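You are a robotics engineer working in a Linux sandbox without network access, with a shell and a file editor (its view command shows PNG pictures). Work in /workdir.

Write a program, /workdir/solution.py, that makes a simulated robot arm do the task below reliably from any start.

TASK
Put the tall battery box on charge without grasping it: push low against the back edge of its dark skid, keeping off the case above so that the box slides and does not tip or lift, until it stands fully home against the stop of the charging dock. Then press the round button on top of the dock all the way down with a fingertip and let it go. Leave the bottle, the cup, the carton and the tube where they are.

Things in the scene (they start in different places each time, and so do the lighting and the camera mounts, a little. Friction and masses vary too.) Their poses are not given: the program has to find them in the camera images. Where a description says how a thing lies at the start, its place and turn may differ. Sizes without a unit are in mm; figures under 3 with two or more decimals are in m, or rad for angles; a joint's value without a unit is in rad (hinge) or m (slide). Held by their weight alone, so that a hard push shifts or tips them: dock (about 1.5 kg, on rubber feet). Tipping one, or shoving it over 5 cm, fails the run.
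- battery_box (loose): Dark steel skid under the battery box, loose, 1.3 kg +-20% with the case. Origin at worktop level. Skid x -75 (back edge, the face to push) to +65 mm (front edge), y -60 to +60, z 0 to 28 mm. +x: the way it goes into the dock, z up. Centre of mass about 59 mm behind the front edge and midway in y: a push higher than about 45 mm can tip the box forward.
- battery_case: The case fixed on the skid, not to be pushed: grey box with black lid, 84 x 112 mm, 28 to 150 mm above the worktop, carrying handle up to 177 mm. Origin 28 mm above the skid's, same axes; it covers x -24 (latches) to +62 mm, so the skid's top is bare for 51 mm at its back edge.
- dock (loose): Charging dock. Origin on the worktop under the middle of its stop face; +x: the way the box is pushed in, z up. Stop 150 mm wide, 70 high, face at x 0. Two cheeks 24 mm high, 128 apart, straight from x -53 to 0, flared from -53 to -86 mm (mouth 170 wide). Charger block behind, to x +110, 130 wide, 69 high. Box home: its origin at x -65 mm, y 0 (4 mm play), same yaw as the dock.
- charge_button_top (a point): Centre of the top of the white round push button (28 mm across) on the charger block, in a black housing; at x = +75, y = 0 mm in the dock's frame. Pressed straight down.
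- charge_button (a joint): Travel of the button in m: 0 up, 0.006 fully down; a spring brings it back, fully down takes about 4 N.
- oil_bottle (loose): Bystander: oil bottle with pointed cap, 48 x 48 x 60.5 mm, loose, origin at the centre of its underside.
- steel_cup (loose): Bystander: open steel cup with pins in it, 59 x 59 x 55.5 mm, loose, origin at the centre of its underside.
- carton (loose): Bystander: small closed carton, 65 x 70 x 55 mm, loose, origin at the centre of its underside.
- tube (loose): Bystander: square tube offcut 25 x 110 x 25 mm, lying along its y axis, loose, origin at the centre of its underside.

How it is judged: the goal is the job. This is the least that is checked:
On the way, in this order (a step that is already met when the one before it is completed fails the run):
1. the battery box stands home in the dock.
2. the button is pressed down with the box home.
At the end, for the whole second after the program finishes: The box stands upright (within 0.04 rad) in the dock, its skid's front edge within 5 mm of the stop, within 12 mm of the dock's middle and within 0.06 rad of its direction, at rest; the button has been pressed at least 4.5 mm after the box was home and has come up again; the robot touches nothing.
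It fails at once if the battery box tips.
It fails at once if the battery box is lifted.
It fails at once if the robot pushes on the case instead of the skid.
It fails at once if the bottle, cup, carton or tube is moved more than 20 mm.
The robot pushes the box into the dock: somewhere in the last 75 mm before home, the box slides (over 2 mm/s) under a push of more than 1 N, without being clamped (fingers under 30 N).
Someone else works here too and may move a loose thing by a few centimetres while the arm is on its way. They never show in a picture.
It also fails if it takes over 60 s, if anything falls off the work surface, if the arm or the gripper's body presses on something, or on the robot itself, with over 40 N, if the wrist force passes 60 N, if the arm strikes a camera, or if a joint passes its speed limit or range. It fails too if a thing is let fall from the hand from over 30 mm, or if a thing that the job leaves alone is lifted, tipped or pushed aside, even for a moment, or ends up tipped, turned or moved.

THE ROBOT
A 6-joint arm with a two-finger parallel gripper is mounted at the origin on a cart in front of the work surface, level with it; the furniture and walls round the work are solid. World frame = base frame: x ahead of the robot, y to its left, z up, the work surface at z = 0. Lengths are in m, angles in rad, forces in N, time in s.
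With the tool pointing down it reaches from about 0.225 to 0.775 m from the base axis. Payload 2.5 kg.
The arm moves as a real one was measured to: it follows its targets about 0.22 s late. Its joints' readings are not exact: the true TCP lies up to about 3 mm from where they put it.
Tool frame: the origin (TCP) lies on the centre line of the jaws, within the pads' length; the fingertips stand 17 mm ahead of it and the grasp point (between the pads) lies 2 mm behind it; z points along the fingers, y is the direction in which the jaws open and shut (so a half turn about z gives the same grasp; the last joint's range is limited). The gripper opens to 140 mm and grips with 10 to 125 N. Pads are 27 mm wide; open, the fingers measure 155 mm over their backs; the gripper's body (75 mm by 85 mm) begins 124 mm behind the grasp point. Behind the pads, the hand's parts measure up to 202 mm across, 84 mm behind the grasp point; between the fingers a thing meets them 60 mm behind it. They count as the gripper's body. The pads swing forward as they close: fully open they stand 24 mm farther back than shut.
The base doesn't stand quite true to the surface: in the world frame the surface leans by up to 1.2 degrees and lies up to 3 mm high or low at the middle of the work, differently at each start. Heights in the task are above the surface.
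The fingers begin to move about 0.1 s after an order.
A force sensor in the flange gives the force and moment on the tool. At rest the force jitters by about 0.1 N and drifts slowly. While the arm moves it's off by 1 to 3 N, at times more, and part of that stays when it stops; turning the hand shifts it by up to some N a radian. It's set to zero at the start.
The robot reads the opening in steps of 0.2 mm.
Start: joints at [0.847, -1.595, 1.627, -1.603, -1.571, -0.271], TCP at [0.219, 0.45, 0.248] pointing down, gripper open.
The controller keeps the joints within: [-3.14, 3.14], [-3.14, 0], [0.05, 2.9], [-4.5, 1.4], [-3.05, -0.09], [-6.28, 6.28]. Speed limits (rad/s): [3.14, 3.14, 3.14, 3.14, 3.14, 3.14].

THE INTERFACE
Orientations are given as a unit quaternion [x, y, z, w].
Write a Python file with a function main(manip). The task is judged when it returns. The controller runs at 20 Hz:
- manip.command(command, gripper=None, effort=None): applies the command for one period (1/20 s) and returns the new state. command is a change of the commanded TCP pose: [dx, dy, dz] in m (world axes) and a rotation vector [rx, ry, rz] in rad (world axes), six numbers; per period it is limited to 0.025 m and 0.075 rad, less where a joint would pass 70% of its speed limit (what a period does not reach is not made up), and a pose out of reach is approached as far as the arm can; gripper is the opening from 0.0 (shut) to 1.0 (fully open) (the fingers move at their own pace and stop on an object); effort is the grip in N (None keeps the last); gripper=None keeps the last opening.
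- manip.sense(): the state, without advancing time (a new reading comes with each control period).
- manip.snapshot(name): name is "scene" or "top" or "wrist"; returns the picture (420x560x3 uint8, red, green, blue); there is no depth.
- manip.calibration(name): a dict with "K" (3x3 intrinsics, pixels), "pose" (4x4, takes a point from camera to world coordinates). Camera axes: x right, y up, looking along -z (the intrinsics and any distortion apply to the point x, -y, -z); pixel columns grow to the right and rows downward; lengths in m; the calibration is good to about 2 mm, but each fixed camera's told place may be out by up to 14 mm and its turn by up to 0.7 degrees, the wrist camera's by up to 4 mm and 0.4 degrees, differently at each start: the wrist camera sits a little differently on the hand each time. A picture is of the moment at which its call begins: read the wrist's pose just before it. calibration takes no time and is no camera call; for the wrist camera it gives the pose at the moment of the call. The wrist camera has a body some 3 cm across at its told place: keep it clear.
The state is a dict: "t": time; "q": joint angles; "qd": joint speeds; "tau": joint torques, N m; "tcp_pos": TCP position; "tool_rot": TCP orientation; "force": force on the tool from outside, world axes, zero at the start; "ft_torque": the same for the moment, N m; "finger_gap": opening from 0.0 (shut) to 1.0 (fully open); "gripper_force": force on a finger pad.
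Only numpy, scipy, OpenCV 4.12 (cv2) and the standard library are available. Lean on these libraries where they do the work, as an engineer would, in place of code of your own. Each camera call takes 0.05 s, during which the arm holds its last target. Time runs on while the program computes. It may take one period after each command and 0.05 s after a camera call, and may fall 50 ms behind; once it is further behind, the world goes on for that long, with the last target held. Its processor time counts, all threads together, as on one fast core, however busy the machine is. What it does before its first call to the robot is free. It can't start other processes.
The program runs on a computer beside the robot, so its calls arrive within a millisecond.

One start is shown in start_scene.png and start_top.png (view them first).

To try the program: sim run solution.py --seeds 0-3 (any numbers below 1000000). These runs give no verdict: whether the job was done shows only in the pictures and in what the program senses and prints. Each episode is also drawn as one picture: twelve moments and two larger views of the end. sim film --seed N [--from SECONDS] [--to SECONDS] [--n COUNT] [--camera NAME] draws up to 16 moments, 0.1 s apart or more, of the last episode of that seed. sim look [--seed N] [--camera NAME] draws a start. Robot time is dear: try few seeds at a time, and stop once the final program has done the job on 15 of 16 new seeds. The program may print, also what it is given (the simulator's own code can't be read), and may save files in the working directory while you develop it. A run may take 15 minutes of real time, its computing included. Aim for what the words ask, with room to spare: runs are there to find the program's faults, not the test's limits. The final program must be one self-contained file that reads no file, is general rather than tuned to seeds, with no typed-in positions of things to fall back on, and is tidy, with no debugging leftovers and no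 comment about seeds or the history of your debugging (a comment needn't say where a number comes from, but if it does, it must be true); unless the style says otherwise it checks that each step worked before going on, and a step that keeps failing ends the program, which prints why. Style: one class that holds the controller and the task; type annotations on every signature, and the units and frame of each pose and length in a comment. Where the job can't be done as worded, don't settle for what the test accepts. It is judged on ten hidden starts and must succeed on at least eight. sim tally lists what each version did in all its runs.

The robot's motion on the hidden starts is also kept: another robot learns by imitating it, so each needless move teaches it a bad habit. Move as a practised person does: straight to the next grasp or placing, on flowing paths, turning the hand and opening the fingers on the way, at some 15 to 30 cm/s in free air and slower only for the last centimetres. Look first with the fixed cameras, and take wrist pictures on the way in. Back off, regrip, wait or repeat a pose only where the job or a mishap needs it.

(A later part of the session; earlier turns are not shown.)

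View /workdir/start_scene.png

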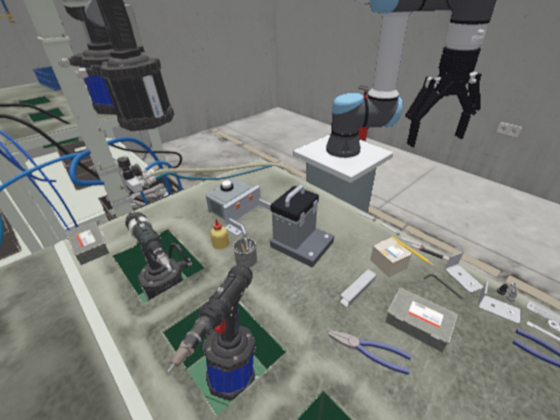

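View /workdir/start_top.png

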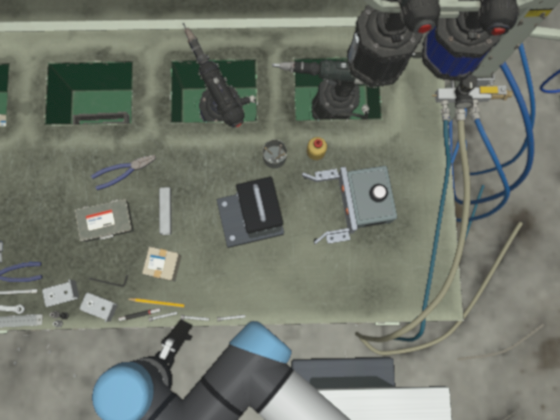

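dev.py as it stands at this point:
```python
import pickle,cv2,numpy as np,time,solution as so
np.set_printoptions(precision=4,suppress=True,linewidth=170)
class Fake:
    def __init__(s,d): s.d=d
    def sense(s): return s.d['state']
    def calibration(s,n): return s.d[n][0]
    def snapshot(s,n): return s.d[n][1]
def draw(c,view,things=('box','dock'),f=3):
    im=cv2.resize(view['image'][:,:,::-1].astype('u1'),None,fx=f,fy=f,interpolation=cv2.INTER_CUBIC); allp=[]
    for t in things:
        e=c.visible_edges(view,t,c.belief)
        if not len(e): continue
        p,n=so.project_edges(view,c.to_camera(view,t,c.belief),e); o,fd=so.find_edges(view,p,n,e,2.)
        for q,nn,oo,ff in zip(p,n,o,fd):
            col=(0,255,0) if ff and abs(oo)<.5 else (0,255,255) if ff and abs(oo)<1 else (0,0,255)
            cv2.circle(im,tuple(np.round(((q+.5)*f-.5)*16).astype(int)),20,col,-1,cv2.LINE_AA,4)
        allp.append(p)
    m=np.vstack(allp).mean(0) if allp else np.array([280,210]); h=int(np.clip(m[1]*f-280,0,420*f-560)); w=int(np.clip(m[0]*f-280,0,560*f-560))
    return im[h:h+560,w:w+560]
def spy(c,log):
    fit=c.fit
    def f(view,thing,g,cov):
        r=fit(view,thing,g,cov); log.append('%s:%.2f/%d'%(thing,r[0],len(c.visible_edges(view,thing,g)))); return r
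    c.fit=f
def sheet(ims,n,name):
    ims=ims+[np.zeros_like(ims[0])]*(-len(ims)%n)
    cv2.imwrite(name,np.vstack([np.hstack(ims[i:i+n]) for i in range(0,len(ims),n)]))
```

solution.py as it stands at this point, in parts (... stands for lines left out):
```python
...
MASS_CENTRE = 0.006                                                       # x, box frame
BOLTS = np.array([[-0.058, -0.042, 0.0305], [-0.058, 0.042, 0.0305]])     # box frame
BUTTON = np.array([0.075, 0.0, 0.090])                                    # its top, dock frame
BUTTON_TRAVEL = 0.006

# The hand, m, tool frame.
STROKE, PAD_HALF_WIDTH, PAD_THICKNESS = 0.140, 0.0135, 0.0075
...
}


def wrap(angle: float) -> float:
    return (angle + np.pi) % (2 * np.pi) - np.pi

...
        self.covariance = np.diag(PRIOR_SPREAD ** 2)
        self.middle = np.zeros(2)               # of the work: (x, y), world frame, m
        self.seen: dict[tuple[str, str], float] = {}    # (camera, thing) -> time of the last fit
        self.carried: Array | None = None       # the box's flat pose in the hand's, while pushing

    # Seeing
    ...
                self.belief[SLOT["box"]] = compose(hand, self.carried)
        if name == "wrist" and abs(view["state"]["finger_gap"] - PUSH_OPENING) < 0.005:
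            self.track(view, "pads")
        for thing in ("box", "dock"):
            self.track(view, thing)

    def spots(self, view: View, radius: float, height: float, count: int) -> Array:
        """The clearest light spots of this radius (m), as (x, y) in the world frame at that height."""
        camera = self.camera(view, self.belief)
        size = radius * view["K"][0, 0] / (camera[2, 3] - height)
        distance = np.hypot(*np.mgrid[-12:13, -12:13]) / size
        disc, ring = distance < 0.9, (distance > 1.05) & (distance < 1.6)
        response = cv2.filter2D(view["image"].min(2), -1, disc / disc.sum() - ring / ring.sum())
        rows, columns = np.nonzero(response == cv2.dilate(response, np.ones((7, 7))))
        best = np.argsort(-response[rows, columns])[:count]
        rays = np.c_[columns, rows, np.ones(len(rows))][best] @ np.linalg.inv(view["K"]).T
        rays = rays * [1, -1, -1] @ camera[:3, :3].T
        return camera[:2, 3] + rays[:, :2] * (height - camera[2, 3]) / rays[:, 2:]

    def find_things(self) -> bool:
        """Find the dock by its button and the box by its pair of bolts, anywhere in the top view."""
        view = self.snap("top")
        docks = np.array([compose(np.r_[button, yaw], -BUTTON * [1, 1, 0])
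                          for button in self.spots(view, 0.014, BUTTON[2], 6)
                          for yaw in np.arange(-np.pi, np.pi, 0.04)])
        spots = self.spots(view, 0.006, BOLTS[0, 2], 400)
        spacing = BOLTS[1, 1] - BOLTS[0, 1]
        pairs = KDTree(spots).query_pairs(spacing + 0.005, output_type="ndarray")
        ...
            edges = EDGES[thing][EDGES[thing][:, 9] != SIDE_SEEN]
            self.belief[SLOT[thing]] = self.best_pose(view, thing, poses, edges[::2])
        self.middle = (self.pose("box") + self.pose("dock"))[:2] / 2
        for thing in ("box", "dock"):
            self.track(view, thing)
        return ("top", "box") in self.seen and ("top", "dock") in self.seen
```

```bash
cd /workdir; python3 - <<'E'
s=open('solution.py').read()
s=s.replace('''        for thing in ("box", "dock"):
            self.track(view, thing)

    def spots''','''        for thing in ("box", "dock"):
            self.track(view, thing)
        if self.carried is not None:
            self.carried[1:] = relative(hand, self.pose("box"))[1:]
        elif name == "wrist" and self.seen.get((name, "box")) == view["state"]["t"]:
            self.measure_room(view)

    def measure_room(self, view: View) -> None:
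        """Measure how much bench is free behind the skid, in the two lanes the fingers land in."""
        behind = np.arange(0.010, 0.060, 0.001)     # m from the back edge
        lanes = np.outer([-1, 1], PUSH_OPENING * STROKE / 2 + np.arange(-0.006, 0.015, 0.004))
        points = np.array([(SKID_BACK - x, y, TUBE_TOP) for x in behind for y in lanes.flat])
        pixels = project(view, transform(self.to_camera(view, "box", self.belief), points))
        masked = hidden(transform(self.frame(view, "box", self.belief), points),
                        self.camera(view, self.belief)[:3, 3], robot_solids(view["state"]))
        if masked.any() or (pixels < 0).any() or (pixels > view["image"].shape[1::-1]).any():
            return
        blue = cv2.remap(view["image"], pixels.reshape(len(behind), -1, 2).astype(np.float32),
                         None, cv2.INTER_LINEAR)[..., 2]
        taken = (blue > 1.45 * np.median(blue[:15])).any(1)     # tube and carton are lighter
        self.room = behind[taken].min(initial=behind[-1])

    def spots''')
s=s.replace('''        self.carried: Array''','''        self.room = np.inf                      # m of free bench behind the skid
        self.carried: Array''')
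s=s.replace("BUTTON_TRAVEL = 0.006\n","BUTTON_TRAVEL, TUBE_TOP = 0.006, 0.025\n")
s+='''
    def since_seen(self, thing: str, cameras: Sequence[str] = ("top", "scene", "wrist")) -> float:
        """Seconds since one of these cameras last fitted the thing."""
        return self.state["t"] - max(self.seen.get((name, thing), -np.inf) for name in cameras)

    def docking_error(self, box: Array) -> Array:
        """Flat pose, dock frame, of the middle of the front edge of a box at this world pose."""
        return relative(self.pose("dock"), compose(box, [SKID_FRONT, 0, 0]))

    # Moving

    def command(self, hand: Array, opening: float, cameras: Sequence[str] = ()) -> None:
        """Step towards a hand pose; after every second step, look with the next camera."""
        step = hand - self.target
        step[:3] *= 0.022 / max(0.022, np.linalg.norm(step[:3]))
        step[3] = np.clip(wrap(step[3]), -0.07, 0.07)
        self.state = self.manip.command([*step[:3], 0.0, 0.0, step[3]], gripper=opening)
        self.target = self.target + step
        self.ticks += 1
        if cameras and self.ticks % 2 == 0:
            self.look(cameras[self.ticks // 2 % len(cameras)])

    def raised(self, hand: Array, height: float, back: float = 0.0) -> Array:
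        """The hand pose with its TCP `height` above the worktop, `back` against its heading; m."""
        x, y, heading = compose(flat(hand), [-back, 0, 0])
        return np.array([x, y, self.worktop(hand[:2]) + height, heading])

    def glide(self, route: Callable[[], list[Array]], opening: float, cameras: Sequence[str],
              ready: Callable[[], bool], final: float, end_speed: float) -> str | None:
        """Fly a spline along the hand poses of `route`, which may shift as pictures come in.

        The last `final` metres are entered only when `ready`. Returns what went wrong, or None.
        """
        points = np.array([self.target, *route()])
        points[:, 3] = np.unwrap(points[:, 3])
        knots = np.r_[0, 0, np.linspace(0, 1, len(points) - 1), 1, 1]
        marks = np.linspace(0, 1, 200)
        tick = TICK if cameras else PERIOD
        deadline, rest = self.state["t"] + 8.0, self.state["force"][2]
        progress = speed = 0.0
        while progress < 1:
            shift = np.array(route()) - points[1:]
            shift[:, 3] = wrap(shift[:, 3])
            unsettled = np.linalg.norm(shift[-1] * [1, 1, 1, 0.06])
            points[1:] += shift * 0.010 / max(0.010, unsettled)
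            curve = BSpline(knots, points, 2)
            length = np.r_[0, np.linalg.norm(np.diff(curve(marks)[:, :3], axis=0), axis=1).cumsum()]
            done = np.interp(progress, marks, length)
            left = length[-1] - done
            if left < final and unsettled > 0.012:
                return "the goal moved as the hand came down"
            if left < final and self.state["force"][2] - rest > 8.0:
                return "the fingers met something on the way down"
            if self.state["t"] > deadline:
                return "the cameras lost sight of the goal"
            limit = min(AIR_SPEED, end_speed + 3.5 * left)
            if left >= final and (unsettled > 0.006 or not ready()):
                limit = min(limit, 3.5 * (left - final))
            speed = min(speed + ACCELERATION * tick, limit)
            progress = np.interp(done + speed * tick, length, marks)
            self.command(curve(progress), opening, cameras)
        return None

    # The task

    def standoff(self) -> float:
        """The gap (m) to leave between pads and skid on landing: less where room is short."""
        return np.clip((self.room - 2 * PAD_HALF_WIDTH) / 2, 0.0025, STANDOFF)

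    def reach_skid(self) -> str | None:
        """Bring the spread fingertips down behind the skid."""
        start = self.target
        low = start[2] - self.worktop(start[:2]) < CROSSING_HEIGHT
        beyond = relative(self.pose("box"), flat(start))[0] > SKID_BACK and low

        def route() -> list[Array]:
            x, y, yaw = compose(self.pose("box"),
                                [SKID_BACK - PAD_HALF_WIDTH - self.standoff(), 0, 0])
            goal = np.array([x, y, 0.0, yaw])
            if beyond:
                way = [self.raised(hand, CROSSING_HEIGHT) for hand in (start, goal)]
            elif low:
                way = [self.raised(start, z, back=0.003) for z in (0.04, 0.12)]
            else:
                way = [self.raised(goal, 0.18, back=0.02)]
            return way + [self.raised(goal, z) for z in (0.11, 0.06, PUSH_HEIGHT + TIP_SPREAD)]

        def ready() -> bool:
            return self.since_seen("box", ["wrist"]) < 0.5

        return self.glide(route, PUSH_OPENING, ("wrist", "scene", "wrist", "top"), ready, 0.05, 0.025)

    def push_home(self) -> str | None:
        """Slide the box along a steered path until the stop holds it."""
        self.carried = relative(flat(self.target), self.pose("box"))
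        slack = self.carried[0] - (PAD_HALF_WIDTH - SKID_BACK)      # m still to go before contact
        self.carried[0] -= slack
        rest, speed, history = self.state["force"], 0.0, []
        try:
            while True:
                box = compose(flat(self.target), self.carried)      # where the commands put it
                error = self.docking_error(box)
                heading = np.array([np.cos(box[2]), np.sin(box[2]), 0.0])
                resistance = (rest - self.state["force"]) @ heading
                history.append(resistance)
                gap = -self.docking_error(compose(flat(hand_pose(self.state)), self.carried))[0]
                sliding = np.median(history[-16:])
                if gap < 0.006 and resistance > sliding + 4.0:
                    return None
                if resistance > 22.0:
                    return f"the box jammed {gap * 1000:.0f} mm short of the stop"
                if gap < -0.008:
                    return "no stop was felt"
                if self.since_seen("box") > 1.5:
                    return "the box was lost from sight"
                limit = min(PUSH_SPEED, TOUCH_SPEED + 2.5 * max(0.0, -error[0] - 0.004))
                speed = min(speed + 0.15 * TICK, limit, 0.03 if slack > 0 else limit)
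                motion = np.array([1.0, 0.0, 0.0]) if slack > 0 else steer(error)
                slack -= speed * TICK
                x, y, yaw = compose(compose(box, motion * speed * TICK),
                                    relative(self.carried, np.zeros(3)))
                self.command(self.raised(np.array([x, y, 0.0, yaw]), PUSH_HEIGHT + TIP_SPREAD),
                             PUSH_OPENING, ("wrist", "top", "wrist", "scene"))
        finally:
            self.carried = None
            self.command(self.raised(hand_pose(self.state), PUSH_HEIGHT + TIP_SPREAD, back=0.001),
                         PUSH_OPENING)

    def above_button(self, clearance: float) -> Array:
        """The hand pose with the shut fingertips `clearance` (m) above the button."""
        x, y, z = transform(self.frames(self.pose("dock"), self.belief), BUTTON[None])[0]
        return np.array([x, y, z + TIP_SHUT + clearance, self.pose("dock")[2]])

    def reach_button(self) -> str | None:
        """Leave the skid, cross over the box and check from above that it stands home."""
        start = self.target

        def route() -> list[Array]:
            goal = self.above_button(0.005)
            return [self.raised(start, PUSH_HEIGHT + TIP_SPREAD, back=0.012),
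                    self.raised(start, 0.07, back=0.012), self.raised(start, CROSSING_HEIGHT, back=0.012),
                    self.raised(goal, CROSSING_HEIGHT), goal + [0, 0, 0.03, 0], goal]

        def ready() -> bool:
            return self.since_seen("dock", ["wrist"]) < 0.5

        trouble = self.glide(route, 0.0, ("wrist",), ready, 0.02, 0.02)
        x, y, yaw = self.docking_error(self.pose("box"))
        if not trouble and (self.since_seen("box") > 3.0 or x < -0.003 or abs(y) > 0.008
                            or abs(yaw) > 0.04):
            return f"the box isn't seen home (off by {x * 1000:.1f}, {y * 1000:.1f} mm, {yaw:.3f} rad)"
        return trouble

    def press_button(self) -> str | None:
        """Press straight down until the button bottoms out, then let it go."""
        rest, top = self.state["force"][2], self.above_button(0.0)
        while self.state["force"][2] - rest < 7.0 and self.target[2] > top[2] - 0.012:
            self.command(self.target - [0, 0, TOUCH_SPEED * PERIOD, 0], 0.0)
        felt, depth = self.state["force"][2] - rest, top[2] - self.state["tcp_pos"][2]
        self.command(hand_pose(self.state), 0.0)
        self.glide(lambda: [top, top + [0, 0, 0.035, 0]], 0.0, (), lambda: True, 0.0, 0.03)
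        if felt < 7.0 or depth < 0.003:
            return f"the button didn't bottom out ({felt:.1f} N at {depth * 1000:.1f} mm)"
        return None

    def run(self) -> None:
        if not any(self.find_things() for _ in range(ATTEMPTS)):
            print("Stopped: the top camera doesn't show both the box and the dock.")
            return
        self.look("scene")
        self.look("wrist")
        for _ in range(ATTEMPTS):
            trouble = self.reach_skid() or self.push_home() or self.reach_button() or self.press_button()
            if not trouble:
                print("Done: the box is home and the button has been pressed.")
                return
            print(trouble)
            return


def main(manip: Any) -> None:
    cv2.setNumThreads(1)
    BatteryCharger(manip).run()
'''
s=s.replace("def wrap(angle: float) -> float:","def wrap(angle: float | Array) -> float | Array:")
open('solution.py','w').write(s)
E
cat > tail.py <<'E'


# ---- development recorder ----
import pickle as _pk, time as _tm, os as _os
def main(manip):
    cv2.setNumThreads(1)
    rec=dict(cmd=[],pics=[],fits=[],phase=[])
    class M:
        def sense(s): return manip.sense()
        def calibration(s,n): return manip.calibration(n)
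        def command(s,*a,**k):
            st=manip.command(*a,**k); rec['cmd'].append((st,c.target+np.array(a[0])[[0,1,2,5]],c.belief.copy(),None if c.carried is None else c.carried.copy(),c.room)); return st
        def snapshot(s,n):
            st=manip.sense(); cal=manip.calibration(n); im=manip.snapshot(n); rec['pics'].append(dict(name=n,state=st,cal=cal,im=im)); return im
    c=BatteryCharger(M())
    def hook(name):
        f=getattr(c,name)
        def g(*a,**k):
            rec['phase'].append((name,c.state['t'])); return f(*a,**k)
        setattr(c,name,g)
    for n in ('reach_skid','push_home','reach_button','press_button'): hook(n)
    fit=c.fit
    def f(view,thing,g,cov):
        r=fit(view,thing,g,cov); rec['pics'][-1].setdefault('fits',[]).append((thing,round(float(r[0]),2))); return r
    c.fit=f
    look=c.look
    def l(n):
        t=_tm.process_time(); look(n); rec['pics'][-1].update(belief=c.belief.copy(),cpu=_tm.process_time()-t,middle=c.middle,room=c.room)
    c.look=l
    try: c.run()
    finally:
        rec['end']=c.state['t']
        name='data/run_%d.pkl'%(_tm.time()*1000); _pk.dump(rec,open(name,'wb')); print(name,[(a,round(b,2)) for a,b in rec['phase']],round(rec['end'],2),np.round(c.docking_error(c.pose('box')),4))
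E
cat > go.sh <<'E'
cat solution.py tail.py > devrun.py; sim run devrun.py --seeds $1
E
cat > show.py <<'E'
from dev import *
from solution import *
import sys,glob
f=sys.argv[1] if '/' in sys.argv[1] else sorted(glob.glob('data/run_*'))[int(sys.argv[1])]; r=pickle.load(open(f,'rb')); print(f,r['phase'])
if 'p' in sys.argv[2]:
  for p in r['pics']:
    b=p.get('belief',np.zeros(27)); print('%.2f %-5s z=%.3f cpu %.3f'%(p['state']['t'],p['name'],p['state']['tcp_pos'][2],p.get('cpu',0)),b[:9],'%.3f'%p.get('room',0),' '.join('%s:%.2f'%(a[0],m) for a,m in p.get('fits',[])))
  print(b[9:].reshape(3,6))
if 'c' in sys.argv[2]:
  t0=float(sys.argv[3]) if len(sys.argv)>3 else 0; t1=float(sys.argv[4]) if len(sys.argv)>4 else 99
  for st,tg,b,car,room in r['cmd']:
    if not t0<=st['t']<=t1: continue
    h=hand_pose(st); F=relative(np.r_[0,0,h[3]],np.r_[st['force'][:2],0])
    e=relative(b[3:6],compose(compose(flat(h),car) if car is not None else b[:3],[.065,0,0]))
    print('%.2f'%st['t'],h,np.round((tg-h)*1e3,1),'F',np.round([F[0],F[1],st['force'][2]],1),'err',np.round(e*1e3,1),None if car is None else np.round(car[1:]*1e3,1),'%.2f %.1f'%(st['finger_gap'],st['gripper_force']))
E
sh go.sh 0; python3 show.py -1 pc
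```

```text
seed 0: ran (11.38 s, 0.18 s of it while the program computed)
  peaks (forces smoothed over 0.04 s; joint_speed as a share of its limit): {'wrist_N': 21.26, 'joint_speed': 0.2}
  printed:
    the button didn't bottom out (12.0 N at 2.4 mm)
    data/run_1799220542708.pkl [('reach_skid', 0.33), ('push_home', 2.93), ('reach_button', 5.93), ('press_button', 8.58)] 10.08 [ 0.0005 -0.001  -0.006 ]
seed 0 drawn, picture: /workdir/pics/film_3_0.png
1 run
data/run_1799220542708.pkl [('reach_skid', 0.3333), ('push_home', 2.9333), ('reach_button', 5.9333), ('press_button', 8.5833)]
0.00 top   z=0.248 cpu 0.000 [0. 0. 0. 0. 0. 0. 0. 0. 0.] 0.000 b:0.97 d:1.00
0.18 scene z=0.248 cpu 0.102 [ 0.5706  0.2809 -1.7395  0.5167  0.1064 -1.8203  0.0005 -0.006   0.0129] inf b:0.36 b:1.00 d:0.96
0.28 wrist z=0.248 cpu 0.038 [ 0.5718  0.2836 -1.7286  0.5191  0.1086 -1.8116  0.0003 -0.0069  0.0106] inf b:1.00 d:0.96
0.43 scene z=0.248 cpu 0.034 [ 0.5717  0.2836 -1.7294  0.519   0.1089 -1.8131  0.0004 -0.0073  0.0112] inf b:1.00 d:0.95
0.58 wrist z=0.247 cpu 0.037 [ 0.572   0.2835 -1.7273  0.5193  0.1086 -1.8103  0.0003 -0.0069  0.0106] inf b:1.00 d:1.00
0.73 top   z=0.245 cpu 0.024 [ 0.5718  0.2835 -1.7288  0.5191  0.1088 -1.8109  0.0004 -0.0071  0.0114] inf b:0.98 d:1.00
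0.88 wrist z=0.241 cpu 0.029 [ 0.5723  0.2873 -1.7271  0.5195  0.1126 -1.8097 -0.0007 -0.0058  0.0126] 0.059 p:1.00 b:1.00 d:0.99
1.03 scene z=0.235 cpu 0.022 [ 0.5722  0.2873 -1.7277  0.5194  0.1126 -1.8109 -0.0006 -0.0059  0.0128] 0.059 b:1.00 d:0.95
1.18 wrist z=0.228 cpu 0.040 [ 0.5727  0.287  -1.7264  0.5196  0.1126 -1.8119  0.0003 -0.0046  0.0134] 0.059 p:1.00 b:1.00 d:0.95
1.33 top   z=0.221 cpu 0.028 [ 0.5726  0.2871 -1.7281  0.5196  0.1126 -1.8123  0.0004 -0.0046  0.0137] 0.059 b:0.98 d:1.00
1.48 wrist z=0.213 cpu 0.028 [ 0.5727  0.2868 -1.728   0.5197  0.1127 -1.8124  0.001  -0.0041  0.014 ] 0.059 p:1.00 b:1.00 d:0.00
1.63 scene z=0.206 cpu 0.026 [ 0.5726  0.2868 -1.7286  0.5197  0.1127 -1.8134  0.001  -0.0041  0.0141] 0.059 b:1.00 d:0.95
1.78 wrist z=0.197 cpu 0.032 [ 0.5725  0.2865 -1.7288  0.5196  0.1126 -1.8135  0.001  -0.0038  0.0139] 0.059 p:1.00 b:1.00 d:0.00
1.93 top   z=0.188 cpu 0.023 [ 0.5725  0.2865 -1.7292  0.5196  0.1126 -1.814   0.001  -0.0039  0.0138] 0.059 b:1.00 d:1.00
2.08 wrist z=0.176 cpu 0.033 [ 0.5725  0.2862 -1.7281  0.5196  0.1125 -1.8141  0.0012 -0.0041  0.0136] 0.059 p:1.00 b:1.00 d:0.00
2.23 scene z=0.158 cpu 0.034 [ 0.5724  0.2863 -1.7289  0.5195  0.1124 -1.8152  0.0012 -0.0042  0.0135] 0.059 b:1.00 d:0.95
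2.38 wrist z=0.128 cpu 0.035 [ 0.5725  0.2858 -1.7285  0.5195  0.1122 -1.8152  0.0014 -0.0041  0.0128] 0.059 p:1.00 b:1.00 d:0.00
2.53 top   z=0.093 cpu 0.027 [ 0.5725  0.2858 -1.7285  0.5195  0.1121 -1.8151  0.0014 -0.0041  0.0128] 0.059 b:0.00 d:1.00
2.68 wrist z=0.064 cpu 0.042 [ 0.5729  0.2856 -1.7284  0.5197  0.112  -1.8146  0.0017 -0.0038  0.012 ] 0.059 p:1.00 b:1.00 d:0.00
2.83 scene z=0.044 cpu 0.037 [ 0.5728  0.2857 -1.729   0.5198  0.1119 -1.8154  0.0018 -0.0037  0.0116] 0.059 b:1.00 d:0.95
2.98 wrist z=0.033 cpu 0.028 [ 0.5731  0.2854 -1.7268  0.5198  0.1119 -1.8153  0.0017 -0.0036  0.0114] 0.059 p:1.00 b:1.00 d:0.00
3.13 scene z=0.028 cpu 0.029 [ 0.5726  0.286  -1.7294  0.5199  0.1119 -1.816   0.0018 -0.0036  0.0113] 0.059 b:1.00 d:0.95
3.28 wrist z=0.026 cpu 0.023 [ 0.5732  0.2854 -1.7266  0.5199  0.1119 -1.8159  0.0017 -0.0035  0.0111] 0.059 p:1.00 b:1.00 d:0.00
3.43 top   z=0.026 cpu 0.018 [ 0.5732  0.2854 -1.7266  0.5199  0.1118 -1.8157  0.0017 -0.0035  0.0111] 0.059 b:0.00 d:1.00
3.58 wrist z=0.026 cpu 0.019 [ 0.5726  0.2838 -1.7428  0.5199  0.1118 -1.8156  0.0017 -0.0034  0.011 ] 0.059 p:1.00 b:1.00 d:0.00
3.73 scene z=0.026 cpu 0.033 [ 0.5708  0.278  -1.7984  0.5199  0.1118 -1.8158  0.0017 -0.0034  0.0109] 0.059 b:0.98 d:0.89
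3.88 wrist z=0.025 cpu 0.018 [ 0.5688  0.2676 -1.8618  0.52    0.1117 -1.8157  0.0017 -0.0033  0.0107] 0.059 p:1.00 b:1.00 d:0.00
4.03 top   z=0.025 cpu 0.018 [ 0.5649  0.2574 -1.8892  0.52    0.1117 -1.8146  0.0017 -0.0033  0.0107] 0.059 b:0.00 d:1.00
4.18 wrist z=0.025 cpu 0.024 [ 0.5597  0.2463 -1.8837  0.52    0.1117 -1.8146  0.0017 -0.0033  0.0106] 0.059 p:1.00 b:1.00 d:0.00
4.33 scene z=0.025 cpu 0.030 [ 0.5542  0.2364 -1.8626  0.5201  0.1117 -1.8153  0.0017 -0.0033  0.0104] 0.059 b:1.00 d:0.93
4.48 wrist z=0.025 cpu 0.023 [ 0.5499  0.2242 -1.8409  0.5201  0.1117 -1.8152  0.0017 -0.0032  0.0103] 0.059 p:1.00 b:1.00 d:0.00
4.63 top   z=0.025 cpu 0.023 [ 0.5462  0.2132 -1.8263  0.52    0.1116 -1.8135  0.0017 -0.0032  0.0103] 0.059 b:0.00 d:1.00
4.78 wrist z=0.025 cpu 0.029 [ 0.5431  0.2018 -1.8188  0.52    0.1116 -1.8135  0.0017 -0.0031  0.0103] 0.059 p:1.00 b:1.00 d:0.00
4.93 scene z=0.025 cpu 0.041 [ 0.5402  0.1943 -1.8156  0.5201  0.1116 -1.8145  0.0017 -0.0031  0.0101] 0.059 b:0.93 d:0.92
5.08 wrist z=0.024 cpu 0.031 [ 0.5389  0.1867 -1.8143  0.5201  0.1116 -1.8144  0.0017 -0.003   0.01  ] 0.059 p:1.00 b:0.98 d:0.00
5.23 top   z=0.024 cpu 0.011 [ 0.5379  0.1827 -1.8138  0.5201  0.1116 -1.8144  0.0017 -0.003   0.01  ] 0.059 b:0.00 d:0.00
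5.38 wrist z=0.024 cpu 0.026 [ 0.5372  0.1795 -1.8123  0.5201  0.1116 -1.8143  0.0016 -0.0029  0.01  ] 0.059 p:1.00 b:1.00 d:0.00
5.53 scene z=0.024 cpu 0.038 [ 0.5361  0.1787 -1.8119  0.5202  0.1115 -1.8142  0.0017 -0.0028  0.0098] 0.059 b:0.96 d:0.71
5.68 wrist z=0.024 cpu 0.034 [ 0.5361  0.1755 -1.8143  0.5202  0.1115 -1.8141  0.0017 -0.0027  0.0097] 0.059 p:1.00 b:0.95 d:0.00
5.83 top   z=0.024 cpu 0.016 [ 0.5357  0.1744 -1.8143  0.5202  0.1115 -1.8141  0.0017 -0.0027  0.0097] 0.059 b:0.00 d:0.00
5.98 wrist z=0.024 cpu 0.043 [ 0.5355  0.1733 -1.8125  0.5202  0.1115 -1.814   0.0017 -0.0026  0.0096] 0.059 p:1.00 b:0.98 d:0.00
6.13 wrist z=0.025 cpu 0.023 [ 0.5355  0.1733 -1.8125  0.5202  0.1115 -1.814   0.0017 -0.0026  0.0096] 0.059 b:0.00 d:0.00
6.28 wrist z=0.031 cpu 0.025 [ 0.5355  0.1733 -1.8125  0.5202  0.1115 -1.814   0.0017 -0.0026  0.0096] 0.059 b:0.00 d:0.00
6.43 wrist z=0.048 cpu 0.019 [ 0.5355  0.1733 -1.8125  0.5202  0.1115 -1.814   0.0017 -0.0026  0.0096] 0.059 b:0.00 d:0.00
6.58 wrist z=0.077 cpu 0.022 [ 0.5355  0.1733 -1.8125  0.5202  0.1115 -1.814   0.0017 -0.0026  0.0096] 0.059 b:0.00 d:0.00
6.73 wrist z=0.112 cpu 0.023 [ 0.5355  0.1733 -1.8125  0.5202  0.1115 -1.814   0.0017 -0.0026  0.0096] 0.059 b:0.00 d:0.00
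6.88 wrist z=0.148 cpu 0.029 [ 0.5354  0.1732 -1.8122  0.5202  0.1116 -1.8141  0.0016 -0.0026  0.01  ] 0.059 b:1.00 d:0.00
7.03 wrist z=0.182 cpu 0.031 [ 0.5352  0.1732 -1.8115  0.5203  0.1116 -1.814   0.0017 -0.0024  0.0099] 0.059 b:1.00 d:0.00
7.18 wrist z=0.206 cpu 0.030 [ 0.5351  0.1733 -1.8112  0.5203  0.1116 -1.814   0.0017 -0.0022  0.0098] 0.059 b:1.00 d:0.00
7.33 wrist z=0.219 cpu 0.018 [ 0.5349  0.1733 -1.8111  0.5203  0.1115 -1.8139  0.0018 -0.0022  0.0098] 0.059 b:0.97 d:0.00
7.48 wrist z=0.224 cpu 0.085 [ 0.5349  0.1733 -1.8111  0.5203  0.1115 -1.8139  0.0018 -0.0022  0.0098] 0.059 b:0.72 b:0.72 b:0.74 d:0.00
7.63 wrist z=0.225 cpu 0.028 [ 0.5349  0.1736 -1.8123  0.5199  0.1108 -1.8195  0.0017 -0.0023  0.01  ] 0.059 b:0.99 d:0.95
7.78 wrist z=0.221 cpu 0.023 [ 0.5348  0.1735 -1.8127  0.5199  0.1102 -1.8184  0.0015 -0.0023  0.0112] 0.059 b:0.95 d:1.00
7.93 wrist z=0.208 cpu 0.028 [ 0.5348  0.1736 -1.8133  0.5198  0.1096 -1.8156  0.0013 -0.0022  0.0121] 0.059 b:0.99 d:0.97
8.08 wrist z=0.181 cpu 0.027 [ 0.5349  0.1735 -1.8131  0.5198  0.1096 -1.8146  0.0012 -0.0022  0.0127] 0.059 b:0.98 d:1.00
8.23 wrist z=0.153 cpu 0.036 [ 0.535   0.1731 -1.8133  0.5201  0.1097 -1.8148  0.0013 -0.0022  0.0125] 0.059 b:0.98 d:1.00
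8.38 wrist z=0.133 cpu 0.025 [ 0.5351  0.173  -1.8136  0.5201  0.1095 -1.8142  0.0013 -0.0021  0.0125] 0.059 b:0.76 d:0.95
8.53 wrist z=0.121 cpu 0.066 [ 0.5351  0.1722 -1.8204  0.5202  0.1095 -1.8144  0.0013 -0.002   0.0124] 0.059 b:0.66 b:0.66 b:0.84 d:0.96
[[-0.0061 -0.0078 -0.002   0.0007 -0.0029  0.0093]
 [ 0.0046 -0.0072  0.0032 -0.0028  0.0117 -0.002 ]
 [-0.0019  0.0029  0.0005  0.0025 -0.003  -0.0098]]
0.38 [ 0.2187  0.4496  0.2482 -2.0236] [ 2.8 -0.4 -0.5  2.2] F [ 0.1  0.1 -0.1] err [-117.7   14.8   83. ] None 1.00 0.0
0.43 [ 0.2189  0.4496  0.2482 -2.0234] [ 8.1 -1.1 -1.5  6.4] F [ 0.2 -0.4  0. ] err [-117.7   14.8   83. ] None 1.00 0.0
0.53 [ 0.2214  0.4493  0.2478 -2.0212] [13.8 -1.9 -2.5 10.7] F [-0.3 -0.6 -0.9] err [-117.5   14.7   83.7] None 0.84 0.0
0.58 [ 0.2235  0.449   0.2474 -2.0195] [22.7 -3.1 -4.1 17.7] F [ 0.3 -2.  -1.1] err [-117.5   14.7   83.7] None 0.75 0.0
0.68 [ 0.2317  0.4481  0.2459 -2.0129] [28.2 -3.9 -5.2 22.1] F [ 0.1 -1.5 -0.3] err [-117.6   15.2   83.1] None 0.60 0.0
0.73 [ 0.2368  0.4474  0.245  -2.0089] [39.6 -5.5 -7.3 31.2] F [ 0.5 -1.7 -0.4] err [-117.6   15.2   83.1] None 0.60 0.0
0.83 [ 0.252   0.4456  0.2423 -1.9966] [42.6 -6.1 -8.  33.2] F [ 0.6 -1.   0.5] err [-117.4   14.9   82.2] None 0.60 0.0
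0.88 [ 0.2604  0.4445  0.2408 -1.99  ] [52.5 -7.5 -9.9 41.2] F [ 1.2 -2.3 -0.2] err [-117.4   14.9   82.2] None 0.60 0.0
0.98 [ 0.2817  0.442   0.2369 -1.9732] [49.6 -6.3 -9.8 39.3] F [ 0.2 -0.3 -0.9] err [-117.5   15.4   82.6] None 0.60 0.0
1.03 [ 0.2922  0.4406  0.2349 -1.965 ] [ 57.2  -7.3 -11.4  45.7] F [-0.1 -1.8  0.7] err [-117.5   15.4   82.6] None 0.60 0.0
1.13 [ 0.3161  0.438   0.2303 -1.9459] [ 51.5  -7.1 -10.6  40.8] F [-0.9 -0.1 -0.7] err [-117.4   15.2   83.2] None 0.60 0.0
1.18 [ 0.3275  0.4367  0.228  -1.937 ] [ 58.4  -8.1 -12.1  46.5] F [ 0.3 -1.5 -0.1] err [-117.4   15.2   83.2] None 0.60 0.0
1.28 [ 0.3521  0.4338  0.2232 -1.9174] [ 52.1  -7.7 -10.6  41.9] F [ 0.1 -1.3 -0. ] err [-117.2   15.4   85.5] None 0.60 0.0
1.33 [ 0.3636  0.4323  0.2208 -1.9083] [ 58.8  -8.7 -12.2  47.4] F [ 0.5 -3.  -0.3] err [-117.2   15.4   85.5] None 0.60 0.0
1.43 [ 0.3885  0.4291  0.2159 -1.8882] [ 52.1  -8.  -11.4  40.8] F [ 0.6 -0.2 -0.4] err [-117.2   15.2   84.2] None 0.60 0.0
1.48 [ 0.4     0.4275  0.2135 -1.8791] [ 58.6  -8.9 -13.2  46.1] F [ 0.2 -2.4  0.1] err [-117.2   15.2   84.2] None 0.60 0.0
1.58 [ 0.4249  0.4242  0.2083 -1.8595] [ 51.9  -8.3 -12.   40.9] F [-0.8 -0.7 -0. ] err [-116.9   15.3   84.4] None 0.60 0.0
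1.63 [ 0.4364  0.4225  0.2057 -1.8506] [ 58.3  -9.3 -14.   46.3] F [ 0.5 -2.3  0.7] err [-116.9   15.3   84.4] None 0.60 0.0
1.73 [ 0.4612  0.4191  0.2002 -1.8309] [ 51.4  -8.5 -13.4  40.5] F [-0.6 -0.5 -0.5] err [-117.    15.1   84.8] None 0.60 0.0
1.78 [ 0.4726  0.4173  0.1974 -1.822 ] [ 57.7  -9.6 -15.9  45.7] F [ 0.3 -4.4 -0. ] err [-117.    15.1   84.8] None 0.60 0.0
1.88 [ 0.4972  0.4137  0.1912 -1.8026] [ 50.6  -9.2 -15.6  40. ] F [ 0.3 -1.  -0.7] err [-116.8   15.1   84.6] None 0.60 0.0
1.93 [ 0.5085  0.4119  0.1879 -1.7938] [ 56.5 -10.6 -19.2  44.9] F [-0.1 -2.4  0.5] err [-116.8   15.1   84.6] None 0.60 0.0
2.03 [ 0.5327  0.4079  0.1805 -1.7747] [ 48.5 -10.3 -20.5  38.5] F [-0.4 -1.  -0.2] err [-116.8   15.    84.8] None 0.60 0.0
2.08 [ 0.5437  0.4058  0.1765 -1.7661] [ 45.8 -13.1 -31.3  36.9] F [ 0.3 -3.4  0.4] err [-116.8   15.    84.8] None 0.60 0.0
2.18 [ 0.5649  0.4008  0.165  -1.7494] [ 23.8 -12.8 -37.9  21.4] F [ 0.  -2.5 -0.2] err [-116.6   15.1   86.1] None 0.60 0.0
2.23 [ 0.5728  0.3981  0.1579 -1.7434] [ 15.3 -13.3 -49.3  15.3] F [-0.6 -2.3  1.3] err [-116.6   15.1   86.1] None 0.60 0.0
2.33 [ 0.5821  0.3924  0.1384 -1.7353] [  5.8  -8.9 -48.4   6.4] F [-0.8 -2.  -0.9] err [-116.8   14.9   86.2] None 0.60 0.0
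2.38 [ 0.5845  0.39    0.1281 -1.7331] [  3.4  -6.5 -56.9   4.1] F [ 0.6 -3.   0.1] err [-116.8   14.9   86.2] None 0.60 0.0
2.48 [ 0.5872  0.3868  0.1045 -1.7307] [  0.9  -3.7 -47.1   2.2] F [ 0.9 -2.9 -1.6] err [-116.5   15.1   86.6] None 0.60 0.0
2.53 [ 0.5876  0.3857  0.0932 -1.7301] [  0.4  -2.6 -46.    1.5] F [ 0.8 -4.6  0.5] err [-116.5   15.1   86.6] None 0.60 0.0
2.63 [ 0.5881  0.3844  0.0723 -1.7293] [ -0.1  -1.3 -32.7   0.7] F [ 0.5 -2.7 -1. ] err [-116.6   15.    86.5] None 0.60 0.0
2.68 [ 0.5881  0.384   0.0639 -1.729 ] [ -0.1  -0.9 -29.7   0.5] F [ 0.5 -3.1 -1. ] err [-116.6   15.    86.5] None 0.60 0.0
2.78 [ 0.5881  0.3835  0.0498 -1.7288] [  0.2  -0.6 -19.6   0.4] F [-0.1 -2.3 -1.8] err [-116.5   15.3   86.3] None 0.60 0.0
2.83 [ 0.5881  0.3833  0.0444 -1.7287] [  0.2  -0.5 -17.3   0.3] F [-0.1 -2.8 -0.2] err [-116.5   15.3   86.3] None 0.60 0.0
2.93 [ 0.5882  0.3831  0.0361 -1.7285] [  0.1  -0.2 -10.3  -0.5] F [-0.3 -2.5 -0.4] err [-116.7   14.9   86.4] None 0.60 0.0
2.98 [ 0.5882  0.383   0.0331 -1.7285] [-0.1 -0.9 -7.3 -0.5] F [ 0.2 -2.9 -0.1] err [-126.7   14.    86.9] [0. 0.] 0.60 0.0
3.08 [ 0.5882  0.3827  0.0291 -1.7287] [-0.3 -2.3 -3.4 -0.3] F [-0.2 -2.2 -0.4] err [-126.5   14.6   88.3] [0.4 1.7] 0.60 0.0
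3.13 [ 0.5881  0.3824  0.0279 -1.7288] [-0.6 -4.2 -2.2 -0.2] F [ 0.2 -2.8 -0.6] err [-126.2   14.6   88.2] [0.4 1.7] 0.60 0.0
3.23 [ 0.5879  0.381   0.0266 -1.7289] [-0.7 -5.  -1.  -0.1] F [ 0.5 -2.7 -0.3] err [-124.6   13.8   86.5] [-0.2 -0.7] 0.60 0.0
3.28 [ 0.5878  0.38    0.0263 -1.7289] [-1.  -6.3 -0.6 -0.1] F [-0.1 -3.   0.2] err [-123.7   13.9   86.5] [-0.2 -0.7] 0.60 0.0
3.38 [ 0.5874  0.3775  0.0259 -1.729 ] [-0.9 -6.  -0.3 -0.1] F [ 0.2 -3.1 -0.2] err [-121.2   15.    89.3] [0.5 2.3] 0.60 0.0
3.43 [ 0.5872  0.3762  0.0258 -1.729 ] [  1.6  -8.2  -0.3 -28.2] F [-0.  -3.4 -0.2] err [-119.9   15.1   89.2] [0.5 2.3] 0.60 0.0
3.53 [ 0.5875  0.3732  0.0257 -1.7364] [  3.8  -9.7  -0.3 -54.7] F [-3.7 -1.6 -0.8] err [-117.    15.    81.8] [0.5 2.4] 0.60 1.2
3.58 [ 0.588   0.3715  0.0257 -1.7442] [  5.8 -13.6  -0.3 -85.5] F [-2.5 -2.8 -0.5] err [-115.4   14.7   73.9] [0.5 2.4] 0.60 1.1
3.68 [ 0.5901  0.3665  0.0256 -1.7757] [  5.7 -15.   -0.4 -95. ] F [-2.3 -2.9  0.2] err [-110.8   12.6   41.4] [-0.   1.4] 0.60 1.1
3.73 [ 0.5914  0.3637  0.0256 -1.7941] [   4.6  -18.5   -0.4 -103.8] F [-3.2 -2.7 -0.4] err [-108.2   11.7   23. ] [-0.   1.4] 0.60 1.3
3.83 [ 0.5936  0.3564  0.0254 -1.838 ] [  0.1 -16.7  -0.3 -62.8] F [-1.5 -1.7  0.2] err [-101.7    7.4  -26.4] [-1.1 -4.2] 0.60 1.0
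3.88 [ 0.5943  0.3527  0.0254 -1.8562] [ -3.7 -18.3  -0.3 -39. ] F [-2.8 -0.9 -0.5] err [-98.5   6.2 -44.7] [-1.1 -4.2] 0.60 1.3
3.98 [ 0.5936  0.3449  0.0253 -1.8786] [ -6.4 -15.7  -0.2  -7.4] F [-2.  -1.7  0.2] err [-90.9   4.3 -68.5] [-0.5 -5.5] 0.60 1.0
4.03 [ 0.5927  0.3414  0.0252 -1.8837] [ -9.5 -17.2  -0.2  12.2] F [-3.2 -1.5 -0.5] err [-87.3   3.5 -73.5] [-0.5 -5.5] 0.60 1.3
4.13 [ 0.5892  0.3341  0.0251 -1.8826] [-10.  -14.9  -0.2  27.2] F [-0.6 -0.4 -0.7] err [-79.4   2.1 -73.5] [-0.5 -5.5] 0.60 1.0
4.18 [ 0.5872  0.3308  0.0251 -1.8786] [-11.8 -16.8  -0.2  37.9] F [-2.3 -0.8 -1.7] err [-75.7   1.6 -69.6] [-0.5 -5.5] 0.60 1.2
4.28 [ 0.5824  0.3237  0.025  -1.8641] [-10.1 -15.1  -0.2  34.4] F [-1.6 -1.4 -1.6] err [-67.6   0.9 -54.5] [-0.5 -5. ] 0.60 0.9
4.33 [ 0.5801  0.3205  0.025  -1.8565] [-10.4 -17.3  -0.2  34.6] F [-2.5 -1.9 -2. ] err [-63.8   0.6 -46.9] [-0.5 -5. ] 0.60 1.2
4.43 [ 0.5755  0.3133  0.0249 -1.841 ] [ -8.  -15.8  -0.2  25.5] F [-1.9 -2.  -1.4] err [-55.6  -0.5 -31.8] [-1.1 -6.1] 0.60 0.9
4.48 [ 0.5736  0.3099  0.0249 -1.8347] [ -7.8 -18.1  -0.2  22.4] F [-3.1 -2.1 -1.8] err [-51.8  -0.6 -25.4] [-1.1 -6.1] 0.60 1.2
4.58 [ 0.5701  0.3024  0.0248 -1.8239] [ -6.  -16.4  -0.2  12.9] F [-1.5 -1.8 -1.6] err [-43.6   0.  -14.9] [-0.6 -6.2] 0.60 0.9
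4.63 [ 0.5686  0.2988  0.0247 -1.8201] [ -5.9 -17.7  -0.2   9.7] F [-2.9 -2.1 -2.1] err [-39.8   0.1 -11.1] [-0.6 -6.2] 0.60 1.2
4.73 [ 0.566   0.2913  0.0246 -1.815 ] [ -4.4 -14.2  -0.1   5.3] F [-1.3 -1.8 -1.4] err [-32.    0.3  -7.7] [-0.6 -6.2] 0.60 0.9
4.78 [ 0.5649  0.2879  0.0246 -1.8134] [ -4.3 -14.1  -0.1   4.3] F [-1.9 -2.4 -2.3] err [-28.5   0.3  -6.1] [-0.6 -6.2] 0.60 1.1
4.88 [ 0.5629  0.2817  0.0245 -1.8112] [ -3.  -10.5  -0.1   2.2] F [-1.5 -2.  -1.6] err [-21.9   0.3  -3.1] [-0.5 -5.4] 0.60 0.9
4.93 [ 0.5622  0.2792  0.0245 -1.8105] [ -2.8 -10.1  -0.1   1.6] F [-2.9 -2.  -2.1] err [-19.3   0.3  -2.5] [-0.5 -5.4] 0.60 1.1
5.03 [ 0.5608  0.2747  0.0244 -1.8096] [-1.9 -7.3 -0.   0.7] F [-1.7 -1.9 -1.6] err [-14.6  -0.5  -0.2] [-1.2 -5.1] 0.60 1.0
5.08 [ 0.5603  0.2729  0.0244 -1.8094] [-1.7 -7.  -0.   0.6] F [-2.1 -2.1 -1.8] err [-12.7  -0.5   0. ] [-1.2 -5.1] 0.60 1.1
5.18 [ 0.5595  0.2698  0.0244 -1.809 ] [-1.2 -5.1 -0.1  0.1] F [-1.3 -2.5 -1.5] err [-9.6  0.2  0.5] [-0.5 -4.9] 0.60 1.0
5.23 [ 0.5592  0.2686  0.0244 -1.8089] [-1.1 -4.8 -0.1 -0.1] F [-2.  -2.1 -0.8] err [-8.3  0.2  0.6] [-0.5 -4.9] 0.60 1.1
5.33 [ 0.5587  0.2665  0.0244 -1.8088] [-0.8 -3.6 -0.  -0.2] F [-2.3 -2.3 -1.5] err [-6.2  0.2  0.7] [-0.5 -4.9] 0.60 1.1
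5.38 [ 0.5585  0.2657  0.0244 -1.8088] [-0.8 -3.6 -0.  -0.3] F [-2.9 -2.2 -0.9] err [-5.3  0.2  0.7] [-0.5 -4.9] 0.60 1.2
5.48 [ 0.5581  0.2642  0.0244 -1.8088] [-0.7 -3.  -0.1 -0.4] F [-2.2 -2.2 -1.1] err [-3.8  0.3  2. ] [-0.4 -3.5] 0.60 1.1
5.53 [ 0.558   0.2636  0.0244 -1.8089] [-0.7 -3.3 -0.1 -0.5] F [-2.2 -2.  -1.3] err [-3.1  0.3  2. ] [-0.4 -3.5] 0.60 1.2
5.63 [ 0.5577  0.2623  0.0243 -1.809 ] [-0.6 -2.9 -0.  -0.4] F [-2.4 -2.6 -0.9] err [-1.9 -0.5  2.2] [-1.2 -3. ] 0.60 1.2
5.68 [ 0.5575  0.2617  0.0243 -1.8091] [-0.6 -3.2 -0.  -0.4] F [-2.4 -2.  -0.7] err [-1.3 -0.6  2.2] [-1.2 -3. ] 0.60 1.2
5.78 [ 0.5572  0.2605  0.0243 -1.8092] [-0.6 -2.8 -0.  -0.3] F [-2.2 -2.1 -0.8] err [-0.  -0.1 -0.3] [-0.5 -5.3] 0.60 1.2
5.83 [ 0.5571  0.2602  0.0243 -1.809 ] [-0.7 -3.5 -0.1 -0.4] F [-7.1 -2.3 -2.4] err [ 0.2 -0.1 -0.2] [-0.5 -5.3] 0.60 3.4
5.93 [ 0.5568  0.2594  0.0243 -1.8086] [ 0.4  1.5 -0.  -0.1] F [-7.8 -1.4 -2.9] err [ 0.2 -0.1 -0.2] None 0.60 3.8
5.98 [ 0.5568  0.2591  0.0243 -1.8087] [ 1.1  4.5  0.3 -0. ] F [-6.2 -1.7 -2.4] err [ 0.2 -0.1 -0.2] None 0.60 3.4
6.08 [ 0.557   0.26    0.0244 -1.809 ] [1.9 8.1 3.4 0.3] F [-0.3 -2.2 -0.9] err [1.3 0.1 1.5] None 0.53 0.0
6.13 [ 0.5573  0.2613  0.0246 -1.809 ] [ 2.4 10.1 10.8  0.3] F [ 0.8 -2.4 -1.1] err [1.3 0.1 1.5] None 0.44 0.0
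6.23 [ 0.5582  0.2653  0.0278 -1.8089] [ 1.8  7.3 18.7  0.2] F [ 0.8 -2.4 -0.5] err [1.3 0.1 1.5] None 0.26 0.0
6.28 [ 0.5587  0.2672  0.0306 -1.8088] [ 1.4  5.4 30.   0.1] F [ 0.3 -2.9 -1.7] err [1.3 0.1 1.5] None 0.17 0.0
6.38 [ 0.5594  0.27    0.0414 -1.8087] [ 0.6  2.6 36.1 -0. ] F [ 0.4 -2.2 -0. ] err [1.3 0.1 1.5] None 0.01 0.0
6.43 [ 0.5597  0.2709  0.0481 -1.8087] [ 0.3  1.7 48.2 -0.1] F [ 0.3 -2.5 -1.8] err [1.3 0.1 1.5] None 0.00 0.0
6.53 [ 0.5602  0.272   0.0667 -1.8087] [-0.2  0.6 48.3 -0. ] F [ 1.1 -2.7  0.3] err [1.3 0.1 1.5] None 0.00 0.0
6.58 [ 0.5605  0.2723  0.0768 -1.8087] [-0.4  0.3 57.  -0. ] F [ 0.6 -2.7 -1.3] err [1.3 0.1 1.5] None 0.00 0.0
6.68 [ 0.5608  0.2726  0.1002 -1.8087] [-0.8 -0.1 52.3 -0. ] F [ 0.  -0.8  0.8] err [1.3 0.1 1.5] None 0.00 0.0
6.73 [ 0.561   0.2727  0.1116 -1.8087] [-1.6 -2.7 59.4 -0.1] F [ 0.9 -2.2 -0.8] err [1.3 0.1 1.5] None 0.00 0.0
6.83 [ 0.561   0.2721  0.1365 -1.8087] [-3.4 -9.4 51.6 -0.2] F [ 0.4 -1.6  0.7] err [1.3 0.1 1.5] None 0.00 0.0
6.88 [ 0.5608  0.2712  0.1482 -1.8086] [ -6.1 -20.5  53.9  -0.6] F [-0.8 -1.4  0.4] err [1.3 0.1 1.5] None 0.00 0.0
6.98 [ 0.5591  0.2645  0.1718 -1.8086] [ -8.2 -29.1  40.3  -1. ] F [-0.  -2.1  0.9] err [1.5 0.1 1.9] None 0.00 0.0
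7.03 [ 0.5579  0.2596  0.182  -1.8087] [-11.2 -41.2  36.8  -1.3] F [-0.5 -1.4  0.1] err [1.5 0.1 1.9] None 0.00 0.0
7.13 [ 0.554   0.2437  0.1994 -1.809 ] [-11.6 -43.   23.6  -1.4] F [ 0.3 -2.6  1.5] err [ 1.6 -0.2  2.5] None 0.00 0.0
7.18 [ 0.5518  0.2349  0.206  -1.8093] [-13.9 -52.3  19.3  -1.4] F [-1.6 -2.7  0.6] err [ 1.6 -0.2  2.5] None 0.00 0.0
7.28 [ 0.5466  0.2133  0.2159 -1.8098] [-13.1 -48.9  10.4  -1.3] F [ 1.  -1.8  0.2] err [ 1.6 -0.4  2.8] None 0.00 0.0
7.33 [ 0.544   0.2026  0.2192 -1.8102] [-14.9 -56.5   7.   -1.3] F [-0.6 -2.1 -0.1] err [ 1.6 -0.4  2.8] None 0.00 0.0
7.43 [ 0.5382  0.1787  0.2233 -1.8107] [-13.6 -50.7   2.2  -1.2] F [ 0.8 -2.   0.1] err [ 1.5 -0.5  2.8] None 0.00 0.0
7.48 [ 0.5354  0.1674  0.2244 -1.8111] [-15.3 -57.6  -0.4  -1.3] F [-1.2 -2.3  0.1] err [ 1.5 -0.5  2.8] None 0.00 0.0
7.58 [ 0.5294  0.1427  0.225  -1.8115] [-13.7 -51.   -3.5  -1.2] F [ 0.8 -1.1 -0.7] err [ 1.5 -0.5  2.8] None 0.00 0.0
7.63 [ 0.5265  0.1313  0.2247 -1.8119] [-15.2 -57.3  -7.3  -1.2] F [-0.7 -2.7 -0.1] err [ 1.5 -0.5  2.8] None 0.00 0.0
7.73 [ 0.5206  0.1067  0.2224 -1.8124] [-14.2 -50.2 -11.7  -6.3] F [ 0.2 -2.7  0. ] err [ 0.4 -0.4  7.2] None 0.00 0.0
7.78 [ 0.5177  0.0953  0.2206 -1.8131] [-14.8 -53.1 -21.4  -6.2] F [-1.5 -2.1 -0.1] err [ 0.4 -0.4  7.2] None 0.00 0.0
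7.88 [ 0.5118  0.0719  0.2132 -1.8157] [-10.1 -35.5 -32.   -2.8] F [ 0.8 -2.4  0.6] err [-0.1 -0.7  5.8] None 0.00 0.0
7.93 [ 0.5094  0.0622  0.2081 -1.817 ] [ -7.6 -25.8 -45.6  -1.5] F [-0.5 -2.6  1.9] err [-0.1 -0.7  5.8] None 0.00 0.0
8.03 [ 0.506   0.0484  0.1907 -1.8183] [ -4.2 -12.6 -43.4   2.7] F [ 1.5 -1.9 -0.9] err [-0.7 -0.8  2.3] None 0.00 0.0
8.08 [ 0.5048  0.0442  0.1812 -1.8183] [ -3.   -8.5 -44.8   2.7] F [ 0.1 -2.2  0.7] err [-0.7 -0.8  2.3] None 0.00 0.0
8.18 [ 0.5035  0.0394  0.1614 -1.8173] [ -1.6  -3.7 -33.2   2.7] F [ 0.3 -2.3 -0.8] err [-0.7 -0.7  1.5] None 0.00 0.0
8.23 [ 0.503   0.0381  0.1531 -1.8168] [ -1.1  -2.4 -30.8   2.1] F [ 0.7 -2.3  0.5] err [-0.7 -0.7  1.5] None 0.00 0.0
8.33 [ 0.5025  0.0366  0.1386 -1.8157] [ -0.4  -0.9 -20.7   0.9] F [ 1.5 -1.7 -0. ] err [-0.2 -0.7  1.5] None 0.00 0.0
8.38 [ 0.5023  0.0363  0.1331 -1.8154] [ -0.2  -0.5 -18.4   0.6] F [ 0.3 -2.8  0.2] err [-0.2 -0.7  1.5] None 0.00 0.0
8.48 [ 0.5022  0.036   0.1244 -1.8151] [  0.   -0.3 -12.    0.9] F [ 0.5 -1.9 -0. ] err [-0.2 -0.7  0.5] None 0.00 0.0
8.53 [ 0.5022  0.0359  0.1211 -1.8149] [ 0.1 -0.2 -9.7  0.8] F [-0.5 -2.2 -0.4] err [-0.2 -0.7  0.5] None 0.00 0.0
8.63 [ 0.5022  0.0358  0.1162 -1.8146] [ 0.1 -0.1 -5.4  0.4] F [ 0.9 -2.1 -0.8] err [ 0.5 -1.  -6. ] None 0.00 0.0
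8.68 [ 0.5022  0.0357  0.1146 -1.8145] [ 0.  -0.1 -4.4  0.3] F [ 0.5 -2.4 -0.4] err [ 0.5 -1.  -6. ] None 0.00 0.0
8.73 [ 0.5022  0.0357  0.1133 -1.8144] [ 0.  -0.  -3.7  0.2] F [-0.  -1.7  0.2] err [ 0.5 -1.  -6. ] None 0.00 0.0
8.78 [ 0.5022  0.0357  0.1123 -1.8143] [ 0.  -0.  -3.3  0.1] F [-0.  -1.7  0. ] err [ 0.5 -1.  -6. ] None 0.00 0.0
8.83 [ 0.5022  0.0357  0.1115 -1.8142] [ 0.  -0.  -3.1  0.1] F [ 0.1 -2.3 -0. ] err [ 0.5 -1.  -6. ] None 0.00 0.0
8.88 [ 0.5022  0.0357  0.1107 -1.8142] [ 0.  -0.  -2.9  0.1] F [ 0.  -2.3 -0.1] err [ 0.5 -1.  -6. ] None 0.00 0.0
8.93 [ 0.5023  0.0356  0.11   -1.8142] [-0.  -0.  -2.8  0. ] F [ 0.3 -3.1  1.4] err [ 0.5 -1.  -6. ] None 0.00 0.6
8.98 [ 0.5023  0.0357  0.1094 -1.8142] [-0.  -0.  -2.8  0. ] F [ 0.7 -3.   2.1] err [ 0.5 -1.  -6. ] None 0.00 0.8
9.03 [ 0.5023  0.0357  0.1088 -1.8142] [-0.  -0.  -2.7 -0. ] F [ 0.8 -3.   2.4] err [ 0.5 -1.  -6. ] None 0.00 0.9
9.08 [ 0.5023  0.0357  0.1081 -1.8141] [-0.  -0.  -2.7 -0. ] F [ 0.8 -3.7  2.4] err [ 0.5 -1.  -6. ] None 0.00 1.0
9.13 [ 0.5023  0.0357  0.1075 -1.8141] [-0.  -0.  -2.7 -0. ] F [ 0.4 -3.4  2.6] err [ 0.5 -1.  -6. ] None 0.00 1.2
9.18 [ 0.5023  0.0357  0.1069 -1.8141] [-0.  -0.  -2.7 -0. ] F [ 0.4 -3.4  3.1] err [ 0.5 -1.  -6. ] None -0.00 1.3
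9.23 [ 0.5023  0.0357  0.1064 -1.8141] [-0.  -0.  -2.7 -0. ] F [ 0.3 -3.6  3.2] err [ 0.5 -1.  -6. ] None -0.00 1.5
9.28 [ 0.5023  0.0357  0.1058 -1.8141] [-0.1 -0.  -2.8 -0. ] F [ 0.2 -3.4  3.9] err [ 0.5 -1.  -6. ] None -0.00 1.6
9.33 [ 0.5023  0.0357  0.1052 -1.8141] [-0.1 -0.  -2.8 -0. ] F [-0.1 -3.4  3.8] err [ 0.5 -1.  -6. ] None -0.00 1.7
9.38 [ 0.5023  0.0357  0.1046 -1.8141] [-0.1 -0.  -2.8 -0.1] F [-0.3 -3.3  3.8] err [ 0.5 -1.  -6. ] None -0.00 1.9
9.43 [ 0.5024  0.0357  0.1041 -1.8141] [-0.1 -0.  -2.9 -0.1] F [ 0.5 -5.8 11.3] err [ 0.5 -1.  -6. ] None -0.00 5.6
9.48 [ 0.5025  0.0357  0.1038 -1.8141] [-0.1  0.   0.2 -0. ] F [ 0.9 -9.  19. ] err [ 0.5 -1.  -6. ] None 0.00 9.5
9.53 [ 0.5025  0.0357  0.1037 -1.814 ] [-0.2 -0.   1.6 -0.2] F [  1.2 -10.2  21.2] err [ 0.5 -1.  -6. ] None 0.00 10.8
9.58 [ 0.5025  0.0357  0.1039 -1.814 ] [-0.1 -0.1  3.9 -0.3] F [ 1.1 -8.8 15.1] err [ 0.5 -1.  -6. ] None 0.00 7.6
9.63 [ 0.5024  0.0357  0.1043 -1.814 ] [-0.  -0.1  7.2 -0.3] F [ 0.5 -4.8  4.4] err [ 0.5 -1.  -6. ] None 0.00 2.4
9.68 [ 0.5023  0.0357  0.1052 -1.8141] [ 0.  -0.1 11.4 -0.3] F [ 0.7 -3.2  2.8] err [ 0.5 -1.  -6. ] None 0.00 1.7
9.73 [ 0.5023  0.0357  0.107  -1.8142] [ 0.  -0.1 15.4 -0.2] F [ 0.3 -3.   1.5] err [ 0.5 -1.  -6. ] None 0.00 1.2
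9.78 [ 0.5023  0.0357  0.1097 -1.8142] [ 0.1 -0.1 17.5 -0.2] F [ 0.6 -2.9  0.2] err [ 0.5 -1.  -6. ] None 0.00 0.6
9.83 [ 0.5023  0.0356  0.1132 -1.8143] [ 0.  -0.  18.  -0.1] F [ 0.  -1.9 -0.4] err [ 0.5 -1.  -6. ] None 0.00 0.0
9.88 [ 0.5024  0.0356  0.1172 -1.8143] [-0.  -0.  17.3 -0.1] F [ 0.8 -2.4 -0.7] err [ 0.5 -1.  -6. ] None 0.00 0.0
9.93 [ 0.5024  0.0356  0.1213 -1.8144] [-0.1  0.  15.9 -0.1] F [ 0.3 -2.9 -0.5] err [ 0.5 -1.  -6. ] None 0.00 0.0
9.98 [ 0.5025  0.0356  0.1253 -1.8144] [-0.1  0.  14.2 -0. ] F [ 0.3 -2.7 -0.7] err [ 0.5 -1.  -6. ] None 0.00 0.0
10.03 [ 0.5025  0.0356  0.1289 -1.8144] [-0.2  0.  12.4 -0. ] F [-0.7 -2.6 -1.1] err [ 0.5 -1.  -6. ] None 0.00 0.0
10.08 [ 0.5025  0.0356  0.1321 -1.8144] [-0.2  0.   9.3 -0. ] F [-0.6 -2.1 -0.3] err [ 0.5 -1.  -6. ] None 0.00 0.0
```

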